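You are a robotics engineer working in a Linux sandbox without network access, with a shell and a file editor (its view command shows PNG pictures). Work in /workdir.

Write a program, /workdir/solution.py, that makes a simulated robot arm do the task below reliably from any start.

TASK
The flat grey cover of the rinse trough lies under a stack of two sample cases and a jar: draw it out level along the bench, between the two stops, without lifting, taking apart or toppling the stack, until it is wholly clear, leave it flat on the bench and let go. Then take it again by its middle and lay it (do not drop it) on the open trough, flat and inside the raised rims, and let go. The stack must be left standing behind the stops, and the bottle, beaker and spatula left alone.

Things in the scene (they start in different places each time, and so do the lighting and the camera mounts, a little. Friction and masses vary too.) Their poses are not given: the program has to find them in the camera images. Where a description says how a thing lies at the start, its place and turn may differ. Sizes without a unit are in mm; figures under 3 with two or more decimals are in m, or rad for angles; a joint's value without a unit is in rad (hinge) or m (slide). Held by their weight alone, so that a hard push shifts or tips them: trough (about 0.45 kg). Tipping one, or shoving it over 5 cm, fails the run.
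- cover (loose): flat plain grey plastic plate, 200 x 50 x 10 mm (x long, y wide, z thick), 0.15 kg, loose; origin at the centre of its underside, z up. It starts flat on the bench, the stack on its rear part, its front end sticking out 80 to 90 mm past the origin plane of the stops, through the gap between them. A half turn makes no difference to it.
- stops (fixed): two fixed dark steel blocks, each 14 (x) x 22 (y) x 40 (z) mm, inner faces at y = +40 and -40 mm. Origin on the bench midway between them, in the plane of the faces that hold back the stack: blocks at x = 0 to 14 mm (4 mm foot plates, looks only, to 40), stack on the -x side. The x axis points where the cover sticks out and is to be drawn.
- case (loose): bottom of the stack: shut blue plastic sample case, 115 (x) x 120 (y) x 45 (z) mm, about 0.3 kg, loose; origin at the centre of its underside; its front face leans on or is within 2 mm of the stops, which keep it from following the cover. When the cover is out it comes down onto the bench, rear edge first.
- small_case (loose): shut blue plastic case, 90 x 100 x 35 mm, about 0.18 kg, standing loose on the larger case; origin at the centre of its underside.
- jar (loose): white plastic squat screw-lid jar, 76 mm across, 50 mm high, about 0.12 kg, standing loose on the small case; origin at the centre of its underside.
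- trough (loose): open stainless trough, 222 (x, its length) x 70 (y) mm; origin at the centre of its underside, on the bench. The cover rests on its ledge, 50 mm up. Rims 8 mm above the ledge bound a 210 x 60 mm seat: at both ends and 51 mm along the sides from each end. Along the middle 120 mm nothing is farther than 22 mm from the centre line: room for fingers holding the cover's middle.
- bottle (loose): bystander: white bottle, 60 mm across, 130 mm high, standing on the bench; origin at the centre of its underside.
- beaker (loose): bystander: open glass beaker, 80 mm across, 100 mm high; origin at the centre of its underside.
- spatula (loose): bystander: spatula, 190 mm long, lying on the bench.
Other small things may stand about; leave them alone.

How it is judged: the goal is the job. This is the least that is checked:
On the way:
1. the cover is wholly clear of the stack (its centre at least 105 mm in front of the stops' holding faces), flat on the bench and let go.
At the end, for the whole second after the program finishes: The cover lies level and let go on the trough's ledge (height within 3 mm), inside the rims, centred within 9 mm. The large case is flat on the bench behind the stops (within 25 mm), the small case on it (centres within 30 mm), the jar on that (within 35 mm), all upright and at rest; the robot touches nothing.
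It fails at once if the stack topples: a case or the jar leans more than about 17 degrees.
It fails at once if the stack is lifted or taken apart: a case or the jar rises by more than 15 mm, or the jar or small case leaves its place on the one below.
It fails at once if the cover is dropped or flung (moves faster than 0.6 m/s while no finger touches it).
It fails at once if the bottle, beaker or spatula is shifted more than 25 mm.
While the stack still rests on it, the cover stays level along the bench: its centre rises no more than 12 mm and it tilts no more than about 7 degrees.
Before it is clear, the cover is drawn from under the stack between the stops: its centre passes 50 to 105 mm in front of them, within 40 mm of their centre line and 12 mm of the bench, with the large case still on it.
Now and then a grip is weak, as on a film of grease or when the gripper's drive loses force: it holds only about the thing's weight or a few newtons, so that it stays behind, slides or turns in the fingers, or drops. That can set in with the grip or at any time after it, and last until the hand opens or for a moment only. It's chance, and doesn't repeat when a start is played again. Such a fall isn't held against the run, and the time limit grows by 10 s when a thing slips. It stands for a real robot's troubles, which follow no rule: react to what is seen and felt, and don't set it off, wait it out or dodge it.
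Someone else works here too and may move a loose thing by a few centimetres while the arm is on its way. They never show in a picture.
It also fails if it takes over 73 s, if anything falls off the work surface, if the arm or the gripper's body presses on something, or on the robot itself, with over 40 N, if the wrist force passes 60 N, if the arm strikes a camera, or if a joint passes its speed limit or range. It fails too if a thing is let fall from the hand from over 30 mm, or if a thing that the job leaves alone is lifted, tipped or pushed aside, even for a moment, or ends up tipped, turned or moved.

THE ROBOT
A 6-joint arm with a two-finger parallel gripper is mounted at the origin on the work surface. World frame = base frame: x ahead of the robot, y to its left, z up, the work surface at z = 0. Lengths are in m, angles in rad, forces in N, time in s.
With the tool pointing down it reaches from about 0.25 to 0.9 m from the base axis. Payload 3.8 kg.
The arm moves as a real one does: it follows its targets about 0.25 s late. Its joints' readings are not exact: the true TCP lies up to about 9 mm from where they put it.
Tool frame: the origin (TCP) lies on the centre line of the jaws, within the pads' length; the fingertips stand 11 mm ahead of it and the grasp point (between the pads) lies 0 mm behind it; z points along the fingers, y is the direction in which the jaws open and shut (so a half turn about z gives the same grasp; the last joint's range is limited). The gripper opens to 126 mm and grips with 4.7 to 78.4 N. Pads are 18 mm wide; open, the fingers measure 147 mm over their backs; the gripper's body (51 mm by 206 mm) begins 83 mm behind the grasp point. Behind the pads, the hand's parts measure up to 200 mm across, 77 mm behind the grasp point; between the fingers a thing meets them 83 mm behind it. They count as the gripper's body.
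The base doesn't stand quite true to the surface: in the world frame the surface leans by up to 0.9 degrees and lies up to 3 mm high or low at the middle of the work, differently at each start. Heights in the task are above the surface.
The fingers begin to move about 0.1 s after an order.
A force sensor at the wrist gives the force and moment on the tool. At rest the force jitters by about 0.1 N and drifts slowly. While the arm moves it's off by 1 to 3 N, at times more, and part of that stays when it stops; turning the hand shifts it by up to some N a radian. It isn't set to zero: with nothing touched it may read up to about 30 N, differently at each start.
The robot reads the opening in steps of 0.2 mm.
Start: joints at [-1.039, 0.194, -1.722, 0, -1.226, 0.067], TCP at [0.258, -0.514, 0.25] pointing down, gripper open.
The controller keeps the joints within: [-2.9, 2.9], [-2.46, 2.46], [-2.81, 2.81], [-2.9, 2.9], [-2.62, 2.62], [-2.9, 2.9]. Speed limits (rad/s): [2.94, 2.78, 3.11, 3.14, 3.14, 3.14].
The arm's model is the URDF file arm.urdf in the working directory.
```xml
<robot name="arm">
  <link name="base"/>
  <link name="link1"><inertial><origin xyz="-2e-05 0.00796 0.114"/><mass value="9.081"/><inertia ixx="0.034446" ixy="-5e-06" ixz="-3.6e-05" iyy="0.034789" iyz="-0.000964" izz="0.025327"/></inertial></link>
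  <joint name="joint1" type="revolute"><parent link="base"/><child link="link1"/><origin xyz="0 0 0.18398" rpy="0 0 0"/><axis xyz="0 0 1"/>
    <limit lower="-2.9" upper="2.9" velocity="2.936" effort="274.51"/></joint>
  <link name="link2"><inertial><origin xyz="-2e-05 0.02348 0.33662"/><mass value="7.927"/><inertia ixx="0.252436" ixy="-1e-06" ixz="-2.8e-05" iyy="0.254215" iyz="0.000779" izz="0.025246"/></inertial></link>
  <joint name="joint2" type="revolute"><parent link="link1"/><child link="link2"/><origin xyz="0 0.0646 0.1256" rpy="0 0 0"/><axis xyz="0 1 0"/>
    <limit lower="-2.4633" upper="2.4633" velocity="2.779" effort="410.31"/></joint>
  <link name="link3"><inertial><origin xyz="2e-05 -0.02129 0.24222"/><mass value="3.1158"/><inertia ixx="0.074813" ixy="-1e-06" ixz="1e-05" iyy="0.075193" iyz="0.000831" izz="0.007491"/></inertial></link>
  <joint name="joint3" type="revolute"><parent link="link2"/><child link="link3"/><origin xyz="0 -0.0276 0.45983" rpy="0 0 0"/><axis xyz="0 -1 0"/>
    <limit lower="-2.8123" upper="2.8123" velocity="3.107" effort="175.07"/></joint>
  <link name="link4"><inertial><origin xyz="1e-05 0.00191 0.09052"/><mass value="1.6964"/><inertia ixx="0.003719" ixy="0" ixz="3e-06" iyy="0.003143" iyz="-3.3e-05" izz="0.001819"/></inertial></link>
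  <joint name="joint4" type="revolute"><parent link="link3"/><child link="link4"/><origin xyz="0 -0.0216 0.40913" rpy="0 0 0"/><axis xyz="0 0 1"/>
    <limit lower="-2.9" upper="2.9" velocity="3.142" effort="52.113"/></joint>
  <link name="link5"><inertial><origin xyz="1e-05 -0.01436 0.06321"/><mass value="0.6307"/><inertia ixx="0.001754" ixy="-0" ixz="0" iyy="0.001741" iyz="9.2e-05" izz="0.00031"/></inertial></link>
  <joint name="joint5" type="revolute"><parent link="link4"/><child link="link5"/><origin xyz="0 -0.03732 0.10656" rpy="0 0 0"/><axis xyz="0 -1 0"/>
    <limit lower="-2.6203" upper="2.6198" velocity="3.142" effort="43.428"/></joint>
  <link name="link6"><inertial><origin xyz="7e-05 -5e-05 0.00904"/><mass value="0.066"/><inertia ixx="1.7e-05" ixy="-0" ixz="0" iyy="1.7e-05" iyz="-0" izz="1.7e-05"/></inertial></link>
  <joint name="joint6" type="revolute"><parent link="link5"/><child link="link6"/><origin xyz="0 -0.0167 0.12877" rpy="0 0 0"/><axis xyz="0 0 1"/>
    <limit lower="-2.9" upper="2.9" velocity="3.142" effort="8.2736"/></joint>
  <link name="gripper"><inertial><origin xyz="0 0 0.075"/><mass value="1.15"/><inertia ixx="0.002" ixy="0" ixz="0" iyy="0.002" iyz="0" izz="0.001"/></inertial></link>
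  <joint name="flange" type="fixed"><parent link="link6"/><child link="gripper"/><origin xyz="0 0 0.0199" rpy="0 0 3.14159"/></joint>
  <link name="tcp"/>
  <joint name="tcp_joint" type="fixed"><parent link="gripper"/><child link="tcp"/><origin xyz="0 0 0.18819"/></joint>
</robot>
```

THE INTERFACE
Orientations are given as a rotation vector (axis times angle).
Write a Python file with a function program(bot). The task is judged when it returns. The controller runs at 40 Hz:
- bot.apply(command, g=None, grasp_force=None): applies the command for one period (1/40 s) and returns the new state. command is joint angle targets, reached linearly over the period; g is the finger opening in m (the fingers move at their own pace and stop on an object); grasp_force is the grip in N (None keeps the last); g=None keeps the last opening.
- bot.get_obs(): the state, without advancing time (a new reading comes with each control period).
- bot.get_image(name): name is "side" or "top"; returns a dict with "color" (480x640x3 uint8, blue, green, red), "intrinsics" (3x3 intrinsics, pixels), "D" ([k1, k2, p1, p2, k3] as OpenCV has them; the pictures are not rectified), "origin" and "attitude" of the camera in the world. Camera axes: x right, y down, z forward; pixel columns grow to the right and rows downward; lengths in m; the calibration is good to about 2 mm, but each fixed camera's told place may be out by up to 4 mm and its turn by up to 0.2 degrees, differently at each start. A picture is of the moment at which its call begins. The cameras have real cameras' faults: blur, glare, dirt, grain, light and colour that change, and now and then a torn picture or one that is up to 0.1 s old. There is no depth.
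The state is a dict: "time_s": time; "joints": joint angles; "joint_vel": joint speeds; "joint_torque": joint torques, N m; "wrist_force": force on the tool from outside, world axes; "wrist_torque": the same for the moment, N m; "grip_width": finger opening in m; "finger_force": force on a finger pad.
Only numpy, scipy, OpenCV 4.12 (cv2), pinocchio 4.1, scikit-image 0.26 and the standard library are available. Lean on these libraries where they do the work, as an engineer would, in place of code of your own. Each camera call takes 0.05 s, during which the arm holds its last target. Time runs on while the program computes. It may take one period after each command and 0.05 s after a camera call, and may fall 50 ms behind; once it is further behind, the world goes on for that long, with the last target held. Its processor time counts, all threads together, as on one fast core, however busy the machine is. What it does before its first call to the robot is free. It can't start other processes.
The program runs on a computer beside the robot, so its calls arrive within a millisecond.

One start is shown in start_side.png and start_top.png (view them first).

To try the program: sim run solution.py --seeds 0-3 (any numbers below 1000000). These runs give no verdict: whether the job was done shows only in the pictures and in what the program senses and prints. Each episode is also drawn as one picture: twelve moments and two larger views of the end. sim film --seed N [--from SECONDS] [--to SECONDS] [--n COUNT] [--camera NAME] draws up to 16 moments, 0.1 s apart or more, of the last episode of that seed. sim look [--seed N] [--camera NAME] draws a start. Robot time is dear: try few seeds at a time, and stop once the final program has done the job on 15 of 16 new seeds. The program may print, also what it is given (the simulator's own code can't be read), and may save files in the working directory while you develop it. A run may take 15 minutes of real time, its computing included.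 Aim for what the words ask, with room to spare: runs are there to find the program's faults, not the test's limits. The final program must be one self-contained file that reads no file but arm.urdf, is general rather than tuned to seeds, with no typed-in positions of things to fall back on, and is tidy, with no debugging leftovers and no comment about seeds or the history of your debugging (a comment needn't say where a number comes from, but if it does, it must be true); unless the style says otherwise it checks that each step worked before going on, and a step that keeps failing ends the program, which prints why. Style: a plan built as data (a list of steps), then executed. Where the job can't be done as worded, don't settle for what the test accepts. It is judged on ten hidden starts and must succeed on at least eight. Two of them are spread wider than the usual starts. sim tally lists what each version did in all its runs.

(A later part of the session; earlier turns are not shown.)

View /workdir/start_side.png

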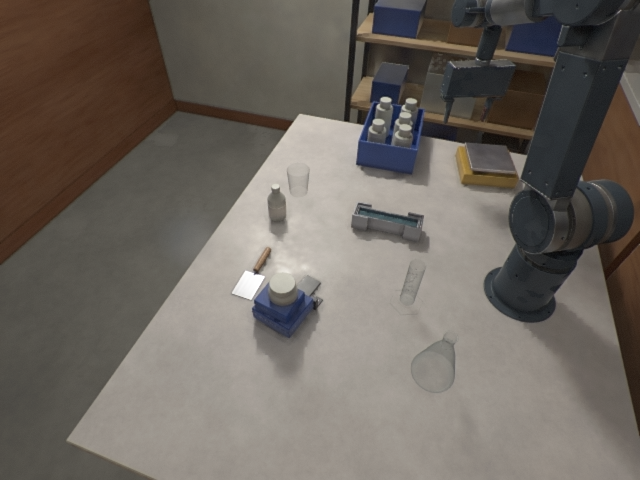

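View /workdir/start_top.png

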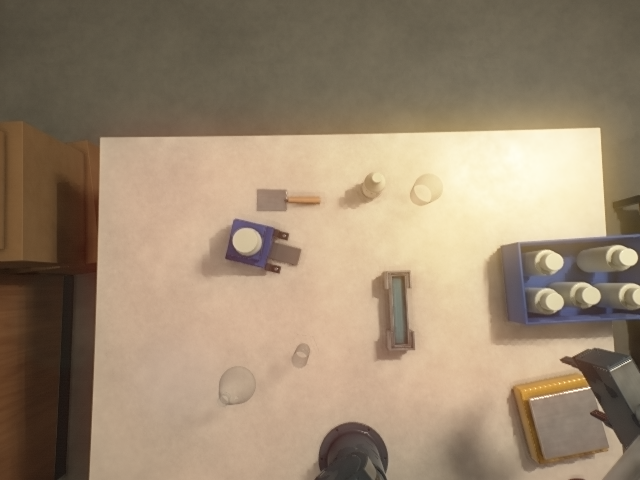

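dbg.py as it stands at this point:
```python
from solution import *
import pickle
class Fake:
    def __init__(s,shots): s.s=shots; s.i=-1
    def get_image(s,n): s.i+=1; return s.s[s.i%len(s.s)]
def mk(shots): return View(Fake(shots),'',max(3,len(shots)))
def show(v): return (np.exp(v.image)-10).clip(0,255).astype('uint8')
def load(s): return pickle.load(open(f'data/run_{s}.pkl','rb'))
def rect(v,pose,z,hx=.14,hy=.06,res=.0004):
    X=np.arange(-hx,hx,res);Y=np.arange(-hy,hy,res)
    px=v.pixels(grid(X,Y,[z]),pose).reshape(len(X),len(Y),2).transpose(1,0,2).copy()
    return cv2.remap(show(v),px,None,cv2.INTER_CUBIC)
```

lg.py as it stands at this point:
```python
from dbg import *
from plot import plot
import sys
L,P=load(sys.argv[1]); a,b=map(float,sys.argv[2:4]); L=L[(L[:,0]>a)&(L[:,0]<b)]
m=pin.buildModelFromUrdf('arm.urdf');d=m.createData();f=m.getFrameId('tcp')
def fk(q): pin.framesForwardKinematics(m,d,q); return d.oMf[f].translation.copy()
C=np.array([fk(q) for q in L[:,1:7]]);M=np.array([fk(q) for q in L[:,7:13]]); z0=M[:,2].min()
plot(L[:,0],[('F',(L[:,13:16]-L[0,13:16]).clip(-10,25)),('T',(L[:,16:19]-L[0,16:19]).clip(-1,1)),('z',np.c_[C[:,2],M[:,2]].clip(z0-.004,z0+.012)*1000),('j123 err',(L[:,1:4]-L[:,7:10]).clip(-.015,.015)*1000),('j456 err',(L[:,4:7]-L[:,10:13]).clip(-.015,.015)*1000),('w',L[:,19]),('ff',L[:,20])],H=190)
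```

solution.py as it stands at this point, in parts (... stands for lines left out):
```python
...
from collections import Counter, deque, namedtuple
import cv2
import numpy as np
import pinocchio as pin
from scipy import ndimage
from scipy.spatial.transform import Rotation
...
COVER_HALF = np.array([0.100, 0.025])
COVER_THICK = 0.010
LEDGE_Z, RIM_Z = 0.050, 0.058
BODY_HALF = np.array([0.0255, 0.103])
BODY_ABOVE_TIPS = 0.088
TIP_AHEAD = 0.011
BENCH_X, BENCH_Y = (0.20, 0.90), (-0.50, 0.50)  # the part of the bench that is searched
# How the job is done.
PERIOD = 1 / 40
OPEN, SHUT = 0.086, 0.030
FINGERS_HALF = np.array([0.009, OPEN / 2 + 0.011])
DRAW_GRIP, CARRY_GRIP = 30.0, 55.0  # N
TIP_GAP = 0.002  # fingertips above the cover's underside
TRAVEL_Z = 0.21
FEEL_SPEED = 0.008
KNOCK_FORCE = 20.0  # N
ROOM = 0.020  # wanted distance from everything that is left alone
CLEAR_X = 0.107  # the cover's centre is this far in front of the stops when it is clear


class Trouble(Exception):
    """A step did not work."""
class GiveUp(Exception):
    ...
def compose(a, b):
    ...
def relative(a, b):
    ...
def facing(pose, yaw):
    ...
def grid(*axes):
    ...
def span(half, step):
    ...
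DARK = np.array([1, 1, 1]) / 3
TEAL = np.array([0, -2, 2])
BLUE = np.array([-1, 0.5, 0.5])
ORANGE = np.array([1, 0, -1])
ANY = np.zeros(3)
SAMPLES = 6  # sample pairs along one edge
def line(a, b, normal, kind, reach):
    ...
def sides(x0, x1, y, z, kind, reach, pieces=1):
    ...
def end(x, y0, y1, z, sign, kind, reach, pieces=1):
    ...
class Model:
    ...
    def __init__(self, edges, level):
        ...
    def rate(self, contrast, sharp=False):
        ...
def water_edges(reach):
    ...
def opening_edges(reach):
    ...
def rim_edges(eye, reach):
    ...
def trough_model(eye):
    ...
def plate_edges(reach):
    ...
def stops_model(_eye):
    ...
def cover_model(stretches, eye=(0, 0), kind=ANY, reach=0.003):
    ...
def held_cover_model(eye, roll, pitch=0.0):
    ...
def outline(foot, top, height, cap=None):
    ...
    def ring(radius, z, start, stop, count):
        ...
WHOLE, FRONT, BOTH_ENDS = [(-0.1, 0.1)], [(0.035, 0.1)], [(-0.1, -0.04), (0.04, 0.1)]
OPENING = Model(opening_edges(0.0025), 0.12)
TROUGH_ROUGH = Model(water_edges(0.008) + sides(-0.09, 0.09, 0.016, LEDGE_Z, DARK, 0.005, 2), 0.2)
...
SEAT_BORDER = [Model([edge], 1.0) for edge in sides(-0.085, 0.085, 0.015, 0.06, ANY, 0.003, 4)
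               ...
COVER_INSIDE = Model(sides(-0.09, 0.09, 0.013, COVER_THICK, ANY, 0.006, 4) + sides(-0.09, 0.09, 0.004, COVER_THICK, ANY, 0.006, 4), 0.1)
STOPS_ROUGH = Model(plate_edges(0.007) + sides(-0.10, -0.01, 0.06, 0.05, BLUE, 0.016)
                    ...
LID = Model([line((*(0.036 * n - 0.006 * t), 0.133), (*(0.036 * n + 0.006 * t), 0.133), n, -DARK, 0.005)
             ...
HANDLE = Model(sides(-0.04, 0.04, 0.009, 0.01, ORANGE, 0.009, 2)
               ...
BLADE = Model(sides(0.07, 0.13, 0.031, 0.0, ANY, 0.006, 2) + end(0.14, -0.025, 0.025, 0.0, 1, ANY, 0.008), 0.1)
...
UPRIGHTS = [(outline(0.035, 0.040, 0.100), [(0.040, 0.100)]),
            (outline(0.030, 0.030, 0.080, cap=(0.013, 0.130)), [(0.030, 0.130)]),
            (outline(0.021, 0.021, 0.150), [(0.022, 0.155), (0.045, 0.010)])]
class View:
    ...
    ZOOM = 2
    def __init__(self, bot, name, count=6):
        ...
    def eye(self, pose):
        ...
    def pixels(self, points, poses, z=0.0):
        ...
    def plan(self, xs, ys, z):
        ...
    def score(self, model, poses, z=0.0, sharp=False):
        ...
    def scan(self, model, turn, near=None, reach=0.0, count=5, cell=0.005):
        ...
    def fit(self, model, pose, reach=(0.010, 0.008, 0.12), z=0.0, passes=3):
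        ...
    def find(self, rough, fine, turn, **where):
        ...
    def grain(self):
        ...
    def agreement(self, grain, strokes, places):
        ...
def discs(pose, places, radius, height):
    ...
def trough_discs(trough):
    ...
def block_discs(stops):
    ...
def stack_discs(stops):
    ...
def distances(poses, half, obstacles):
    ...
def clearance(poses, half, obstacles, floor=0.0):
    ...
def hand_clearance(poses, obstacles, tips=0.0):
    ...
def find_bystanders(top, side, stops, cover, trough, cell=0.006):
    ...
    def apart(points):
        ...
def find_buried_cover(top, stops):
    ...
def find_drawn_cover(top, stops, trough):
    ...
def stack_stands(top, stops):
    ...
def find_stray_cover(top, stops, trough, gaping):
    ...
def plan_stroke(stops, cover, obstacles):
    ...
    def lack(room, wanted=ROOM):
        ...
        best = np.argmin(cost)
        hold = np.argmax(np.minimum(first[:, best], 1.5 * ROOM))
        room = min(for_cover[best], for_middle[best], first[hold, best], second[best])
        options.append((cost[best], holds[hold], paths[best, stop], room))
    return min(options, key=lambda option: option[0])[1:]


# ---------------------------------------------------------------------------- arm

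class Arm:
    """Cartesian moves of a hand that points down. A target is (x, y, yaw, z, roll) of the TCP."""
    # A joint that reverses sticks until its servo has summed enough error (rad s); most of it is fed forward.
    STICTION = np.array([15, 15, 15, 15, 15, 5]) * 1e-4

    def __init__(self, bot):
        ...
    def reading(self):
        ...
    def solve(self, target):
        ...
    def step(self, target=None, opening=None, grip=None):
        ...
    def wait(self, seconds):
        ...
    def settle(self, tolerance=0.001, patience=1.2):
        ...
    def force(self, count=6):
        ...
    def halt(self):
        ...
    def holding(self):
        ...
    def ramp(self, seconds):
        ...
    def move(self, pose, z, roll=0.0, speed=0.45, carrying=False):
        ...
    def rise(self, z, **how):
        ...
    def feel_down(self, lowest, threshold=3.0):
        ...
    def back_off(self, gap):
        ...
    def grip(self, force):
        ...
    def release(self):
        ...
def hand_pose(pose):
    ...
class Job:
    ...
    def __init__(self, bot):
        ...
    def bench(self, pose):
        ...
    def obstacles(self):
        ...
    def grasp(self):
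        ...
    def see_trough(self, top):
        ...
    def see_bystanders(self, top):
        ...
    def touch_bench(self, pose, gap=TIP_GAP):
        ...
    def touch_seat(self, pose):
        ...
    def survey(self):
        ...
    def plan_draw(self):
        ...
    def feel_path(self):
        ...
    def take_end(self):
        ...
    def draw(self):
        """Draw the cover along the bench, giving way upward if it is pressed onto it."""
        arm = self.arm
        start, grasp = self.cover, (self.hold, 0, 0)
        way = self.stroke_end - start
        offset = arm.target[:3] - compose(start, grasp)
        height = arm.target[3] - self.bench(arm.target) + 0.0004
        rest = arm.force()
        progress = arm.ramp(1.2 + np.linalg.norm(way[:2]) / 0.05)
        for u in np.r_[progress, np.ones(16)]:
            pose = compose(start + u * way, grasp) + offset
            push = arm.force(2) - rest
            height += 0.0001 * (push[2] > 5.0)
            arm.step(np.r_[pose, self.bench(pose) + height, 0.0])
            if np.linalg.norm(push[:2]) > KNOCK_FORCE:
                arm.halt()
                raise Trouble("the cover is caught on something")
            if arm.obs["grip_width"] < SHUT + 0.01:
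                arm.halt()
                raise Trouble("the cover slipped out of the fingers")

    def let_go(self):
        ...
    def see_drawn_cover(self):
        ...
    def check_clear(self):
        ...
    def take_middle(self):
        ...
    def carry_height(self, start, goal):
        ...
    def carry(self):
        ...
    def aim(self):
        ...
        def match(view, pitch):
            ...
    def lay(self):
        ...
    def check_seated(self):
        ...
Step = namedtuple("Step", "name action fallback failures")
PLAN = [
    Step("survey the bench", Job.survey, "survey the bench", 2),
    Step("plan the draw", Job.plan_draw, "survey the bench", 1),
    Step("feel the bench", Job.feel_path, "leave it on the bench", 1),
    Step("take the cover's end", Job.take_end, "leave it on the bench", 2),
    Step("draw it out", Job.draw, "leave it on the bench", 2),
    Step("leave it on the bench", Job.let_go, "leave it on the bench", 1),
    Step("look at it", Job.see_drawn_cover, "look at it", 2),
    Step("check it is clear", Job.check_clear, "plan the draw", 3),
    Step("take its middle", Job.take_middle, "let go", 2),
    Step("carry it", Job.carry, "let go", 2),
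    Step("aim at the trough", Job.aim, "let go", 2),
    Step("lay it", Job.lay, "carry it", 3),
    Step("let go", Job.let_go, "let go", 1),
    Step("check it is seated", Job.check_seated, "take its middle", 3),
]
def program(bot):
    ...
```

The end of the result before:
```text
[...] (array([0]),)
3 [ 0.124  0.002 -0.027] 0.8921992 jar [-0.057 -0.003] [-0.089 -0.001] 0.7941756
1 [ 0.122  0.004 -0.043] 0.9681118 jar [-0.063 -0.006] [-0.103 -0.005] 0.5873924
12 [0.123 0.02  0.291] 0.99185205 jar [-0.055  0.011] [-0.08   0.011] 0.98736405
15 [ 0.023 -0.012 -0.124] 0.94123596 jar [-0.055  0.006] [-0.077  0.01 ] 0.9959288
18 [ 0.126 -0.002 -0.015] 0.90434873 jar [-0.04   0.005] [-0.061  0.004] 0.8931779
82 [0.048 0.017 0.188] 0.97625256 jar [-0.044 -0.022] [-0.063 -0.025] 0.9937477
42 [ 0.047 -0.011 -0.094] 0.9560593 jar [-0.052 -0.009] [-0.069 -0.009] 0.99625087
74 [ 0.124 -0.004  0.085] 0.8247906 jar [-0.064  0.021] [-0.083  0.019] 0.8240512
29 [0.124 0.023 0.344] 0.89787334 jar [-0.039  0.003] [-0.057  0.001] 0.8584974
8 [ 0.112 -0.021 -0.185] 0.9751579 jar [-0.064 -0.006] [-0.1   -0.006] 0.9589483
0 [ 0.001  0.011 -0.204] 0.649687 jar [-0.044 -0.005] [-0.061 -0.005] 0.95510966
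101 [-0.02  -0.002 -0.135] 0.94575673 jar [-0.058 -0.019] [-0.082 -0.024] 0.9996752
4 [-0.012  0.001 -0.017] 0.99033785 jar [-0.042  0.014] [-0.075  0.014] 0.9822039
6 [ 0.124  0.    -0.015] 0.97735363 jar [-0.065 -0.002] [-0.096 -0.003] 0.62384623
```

```bash
cd /workdir; cat > t13.py <<'E'
from dbg import *
import sys
rows=[]
for s in sys.argv[1:]:
  L,P=load(s); T=[p for p in P if p[0]=='top' and len(p[3])>3]; S=[p for p in P if p[0]=='side']; out=[]
  v=mk(T[0][3]); st,sc=v.find(STOPS_ROUGH,stops_model,2*np.pi,count=10)
  for t,z in ((T[0],.09),(T[1],.085),(T[-1],.08)):
    im=rect(mk(t[3]),compose(st,(-.05,0,0)),z,.11,.075,.0005)
    for x in (0,-.0575,-.115): cv2.line(im,(int((x+.16)/.0005),0),(int((x+.16)/.0005),300),(0,0,255))
    out.append(im)
  for t in (S[0],S[-1]):
    w=mk(t[3]); u=w.pixels(np.array([-.057,0,.06]),st)[0,0].astype(int); out.append(cv2.resize(show(w)[u[1]-75:u[1]+75,u[0]-75:u[0]+75],None,fx=2,fy=2))
  rows.append(np.hstack(out))
cv2.imwrite('z2.png',np.vstack(rows))
E
python3 t13.py 1 8 82 42 6; sim film --seed 8 --from 14.5 --to 17.5 --n 16 --camera side
```

View /workdir/z2.png

```text
picture: /workdir/pics/part_0_8.png
```

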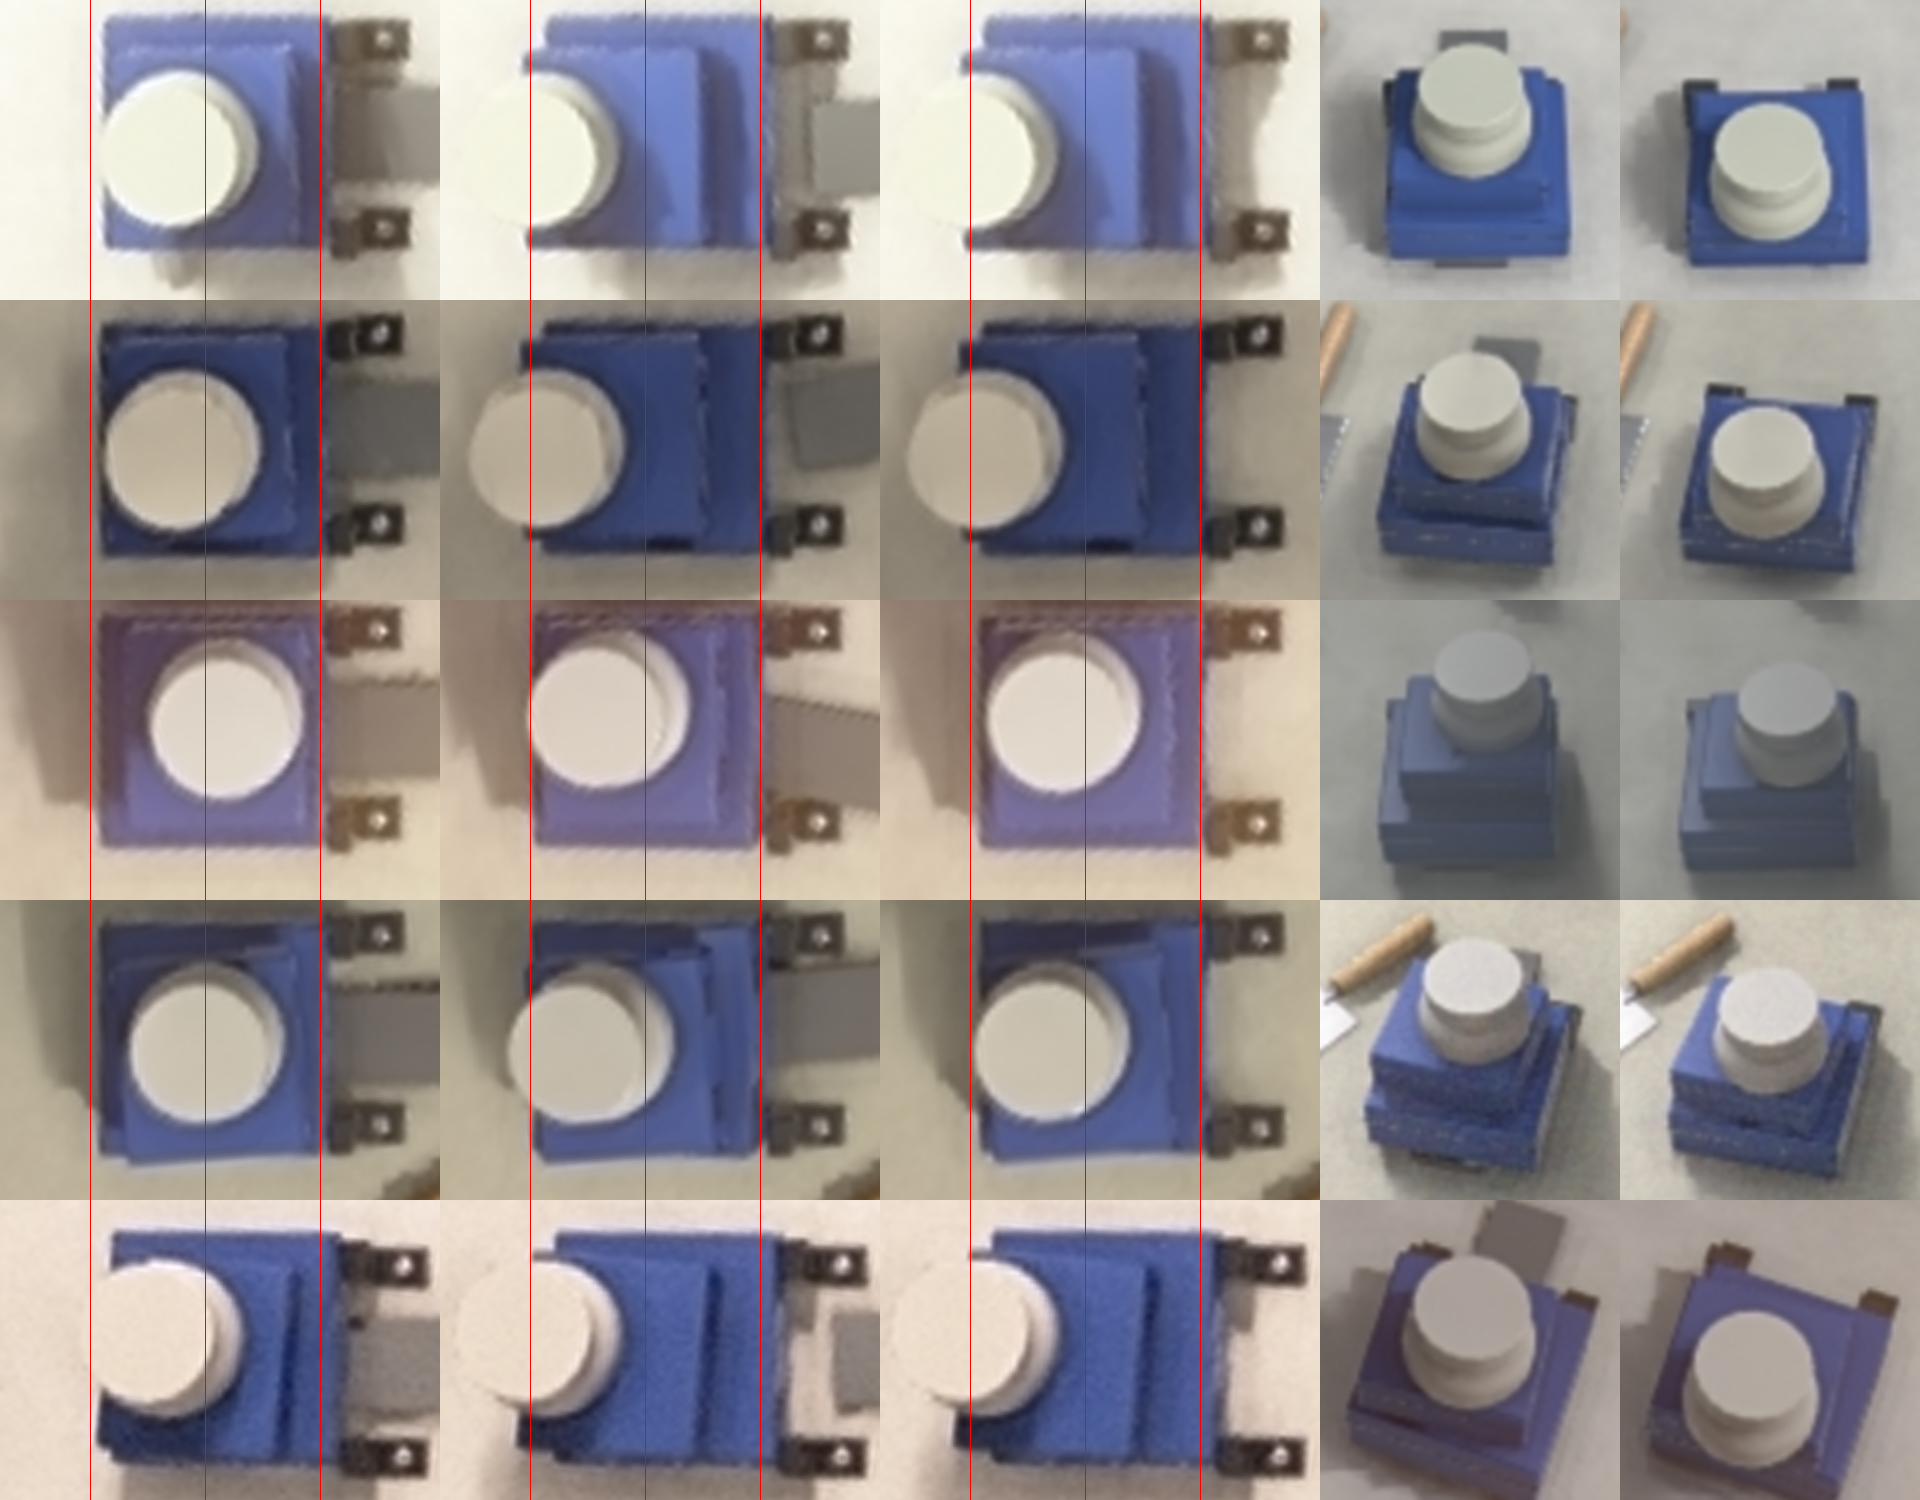

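```bash
cd /workdir; python3 - <<'E'
s=open('solution.py').read()
def rep(a,b):
    global s
    assert a in s,a
    s=s.replace(a,b)
rep('''        progress = arm.ramp(1.2 + np.linalg.norm(way[:2]) / 0.05)
        for u in np.r_[progress, np.ones(16)]:
''','''        for u in draw_progress(*relative(self.stops, [start, self.stroke_end])[:, 0]):
''')
rep('''# ---------------------------------------------------------------------------- arm
''','''def draw_progress(start, stop):
    """Progress of a stroke, from 0 to 1, at each period; `start` and `stop` are how far the cover is out.

    The cover creeps while its rear end passes under the stack's centre, so that the stack tips
    onto the bench as softly as it can.
    """
    out = [start]
    while out[-1] < stop:
        creeping = TIPPING[0] < out[-1] < TIPPING[1]
        out.append(min(out[-1] + PERIOD * (CREEP_SPEED if creeping else DRAW_SPEED), stop))
    progress = np.pad((np.array(out) - start) / (stop - start), (12, 28), mode="edge")
    return ndimage.gaussian_filter1d(progress, 4, mode="nearest")


# ---------------------------------------------------------------------------- arm
''')
rep("FEEL_SPEED = 0.008\n","FEEL_SPEED, DRAW_SPEED, CREEP_SPEED = 0.008, 0.055, 0.008  # m/s\nTIPPING = (0.030, 0.054)  # the stack tips while the cover's centre is this far in front of the stops\n")
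open('solution.py','w').write(s)
E
cat > inject.py <<'E'
PLAN[:]=PLAN[:7]
E
cat > jar.py <<'E'
from dbg import *
import sys
np.set_printoptions(precision=1,suppress=True,linewidth=200)
for s in sys.argv[1:]:
    L,P=load(s); T=[p for p in P if p[0]=='top' and len(p[3])>3]; a=mk(T[0][3]); st=a.find(STOPS_ROUGH,stops_model,2*np.pi,count=10)[0]
    f=lambda v,z: relative(st,v.fit(LID,compose(st,(-.07,0,0)),(.05,.04,0),z=z)[0])[:2]*1000
    p,q=f(a,.007),f(mk(T[-1][3]),-.003); print(s,'jar',p,q,'moved',q-p)
E
./goi.sh 1 8 6; python3 jar.py 1 8 6; python3 t13.py 1 8 6;  python3 lg.py 1 13 21
```

View /workdir/z.png

```text
seed 1: ran (25.87 s, 2.5 s of it while the program computed)
  peaks : {'wrist_N': 17.28, 'joint_speed': 0.5}
    stroke to [0.126 0.    0.   ], 26 mm of room
    slack 5.9 mm, push 0.85 N
    cover at [ 0.122  0.003 -0.027] score 0.96
    The cover is on the trough.
seed 1 drawn, picture: /workdir/pics/film_37_1.png
seed 8: ran (25.51 s, 2.46 s of it while the program computed)
  peaks : {'wrist_N': 15.33, 'joint_speed': 0.59}
    stroke to [ 0.113 -0.02  -0.2  ], 19 mm of room
    slack 3.3 mm, push 0.56 N
    cover at [ 0.112 -0.02  -0.2  ] score 0.97
    The cover is on the trough.
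seed 8 drawn, picture: /workdir/pics/film_39_8.png
seed 6: ran (27.39 s, 4.09 s of it while the program computed)
  peaks : {'wrist_N': 32.05, 'joint_speed': 0.65}
    stroke to [ 0.126 -0.     0.   ], 20 mm of room
    slack 2.4 mm, push 0.70 N
    cover at [ 0.124 -0.    -0.011] score 0.98
    The cover is on the trough.
seed 6 drawn, picture: /workdir/pics/film_38_6.png
1 jar [-63.3  -5.7] [-101.8   -5.3] moved [-38.5   0.4]
8 jar [-63.8  -6. ] [-96.5  -4.9] moved [-32.7   1.1]
6 jar [-65.3  -2.3] [-94.5  -2.3] moved [-29.2  -0. ]
```

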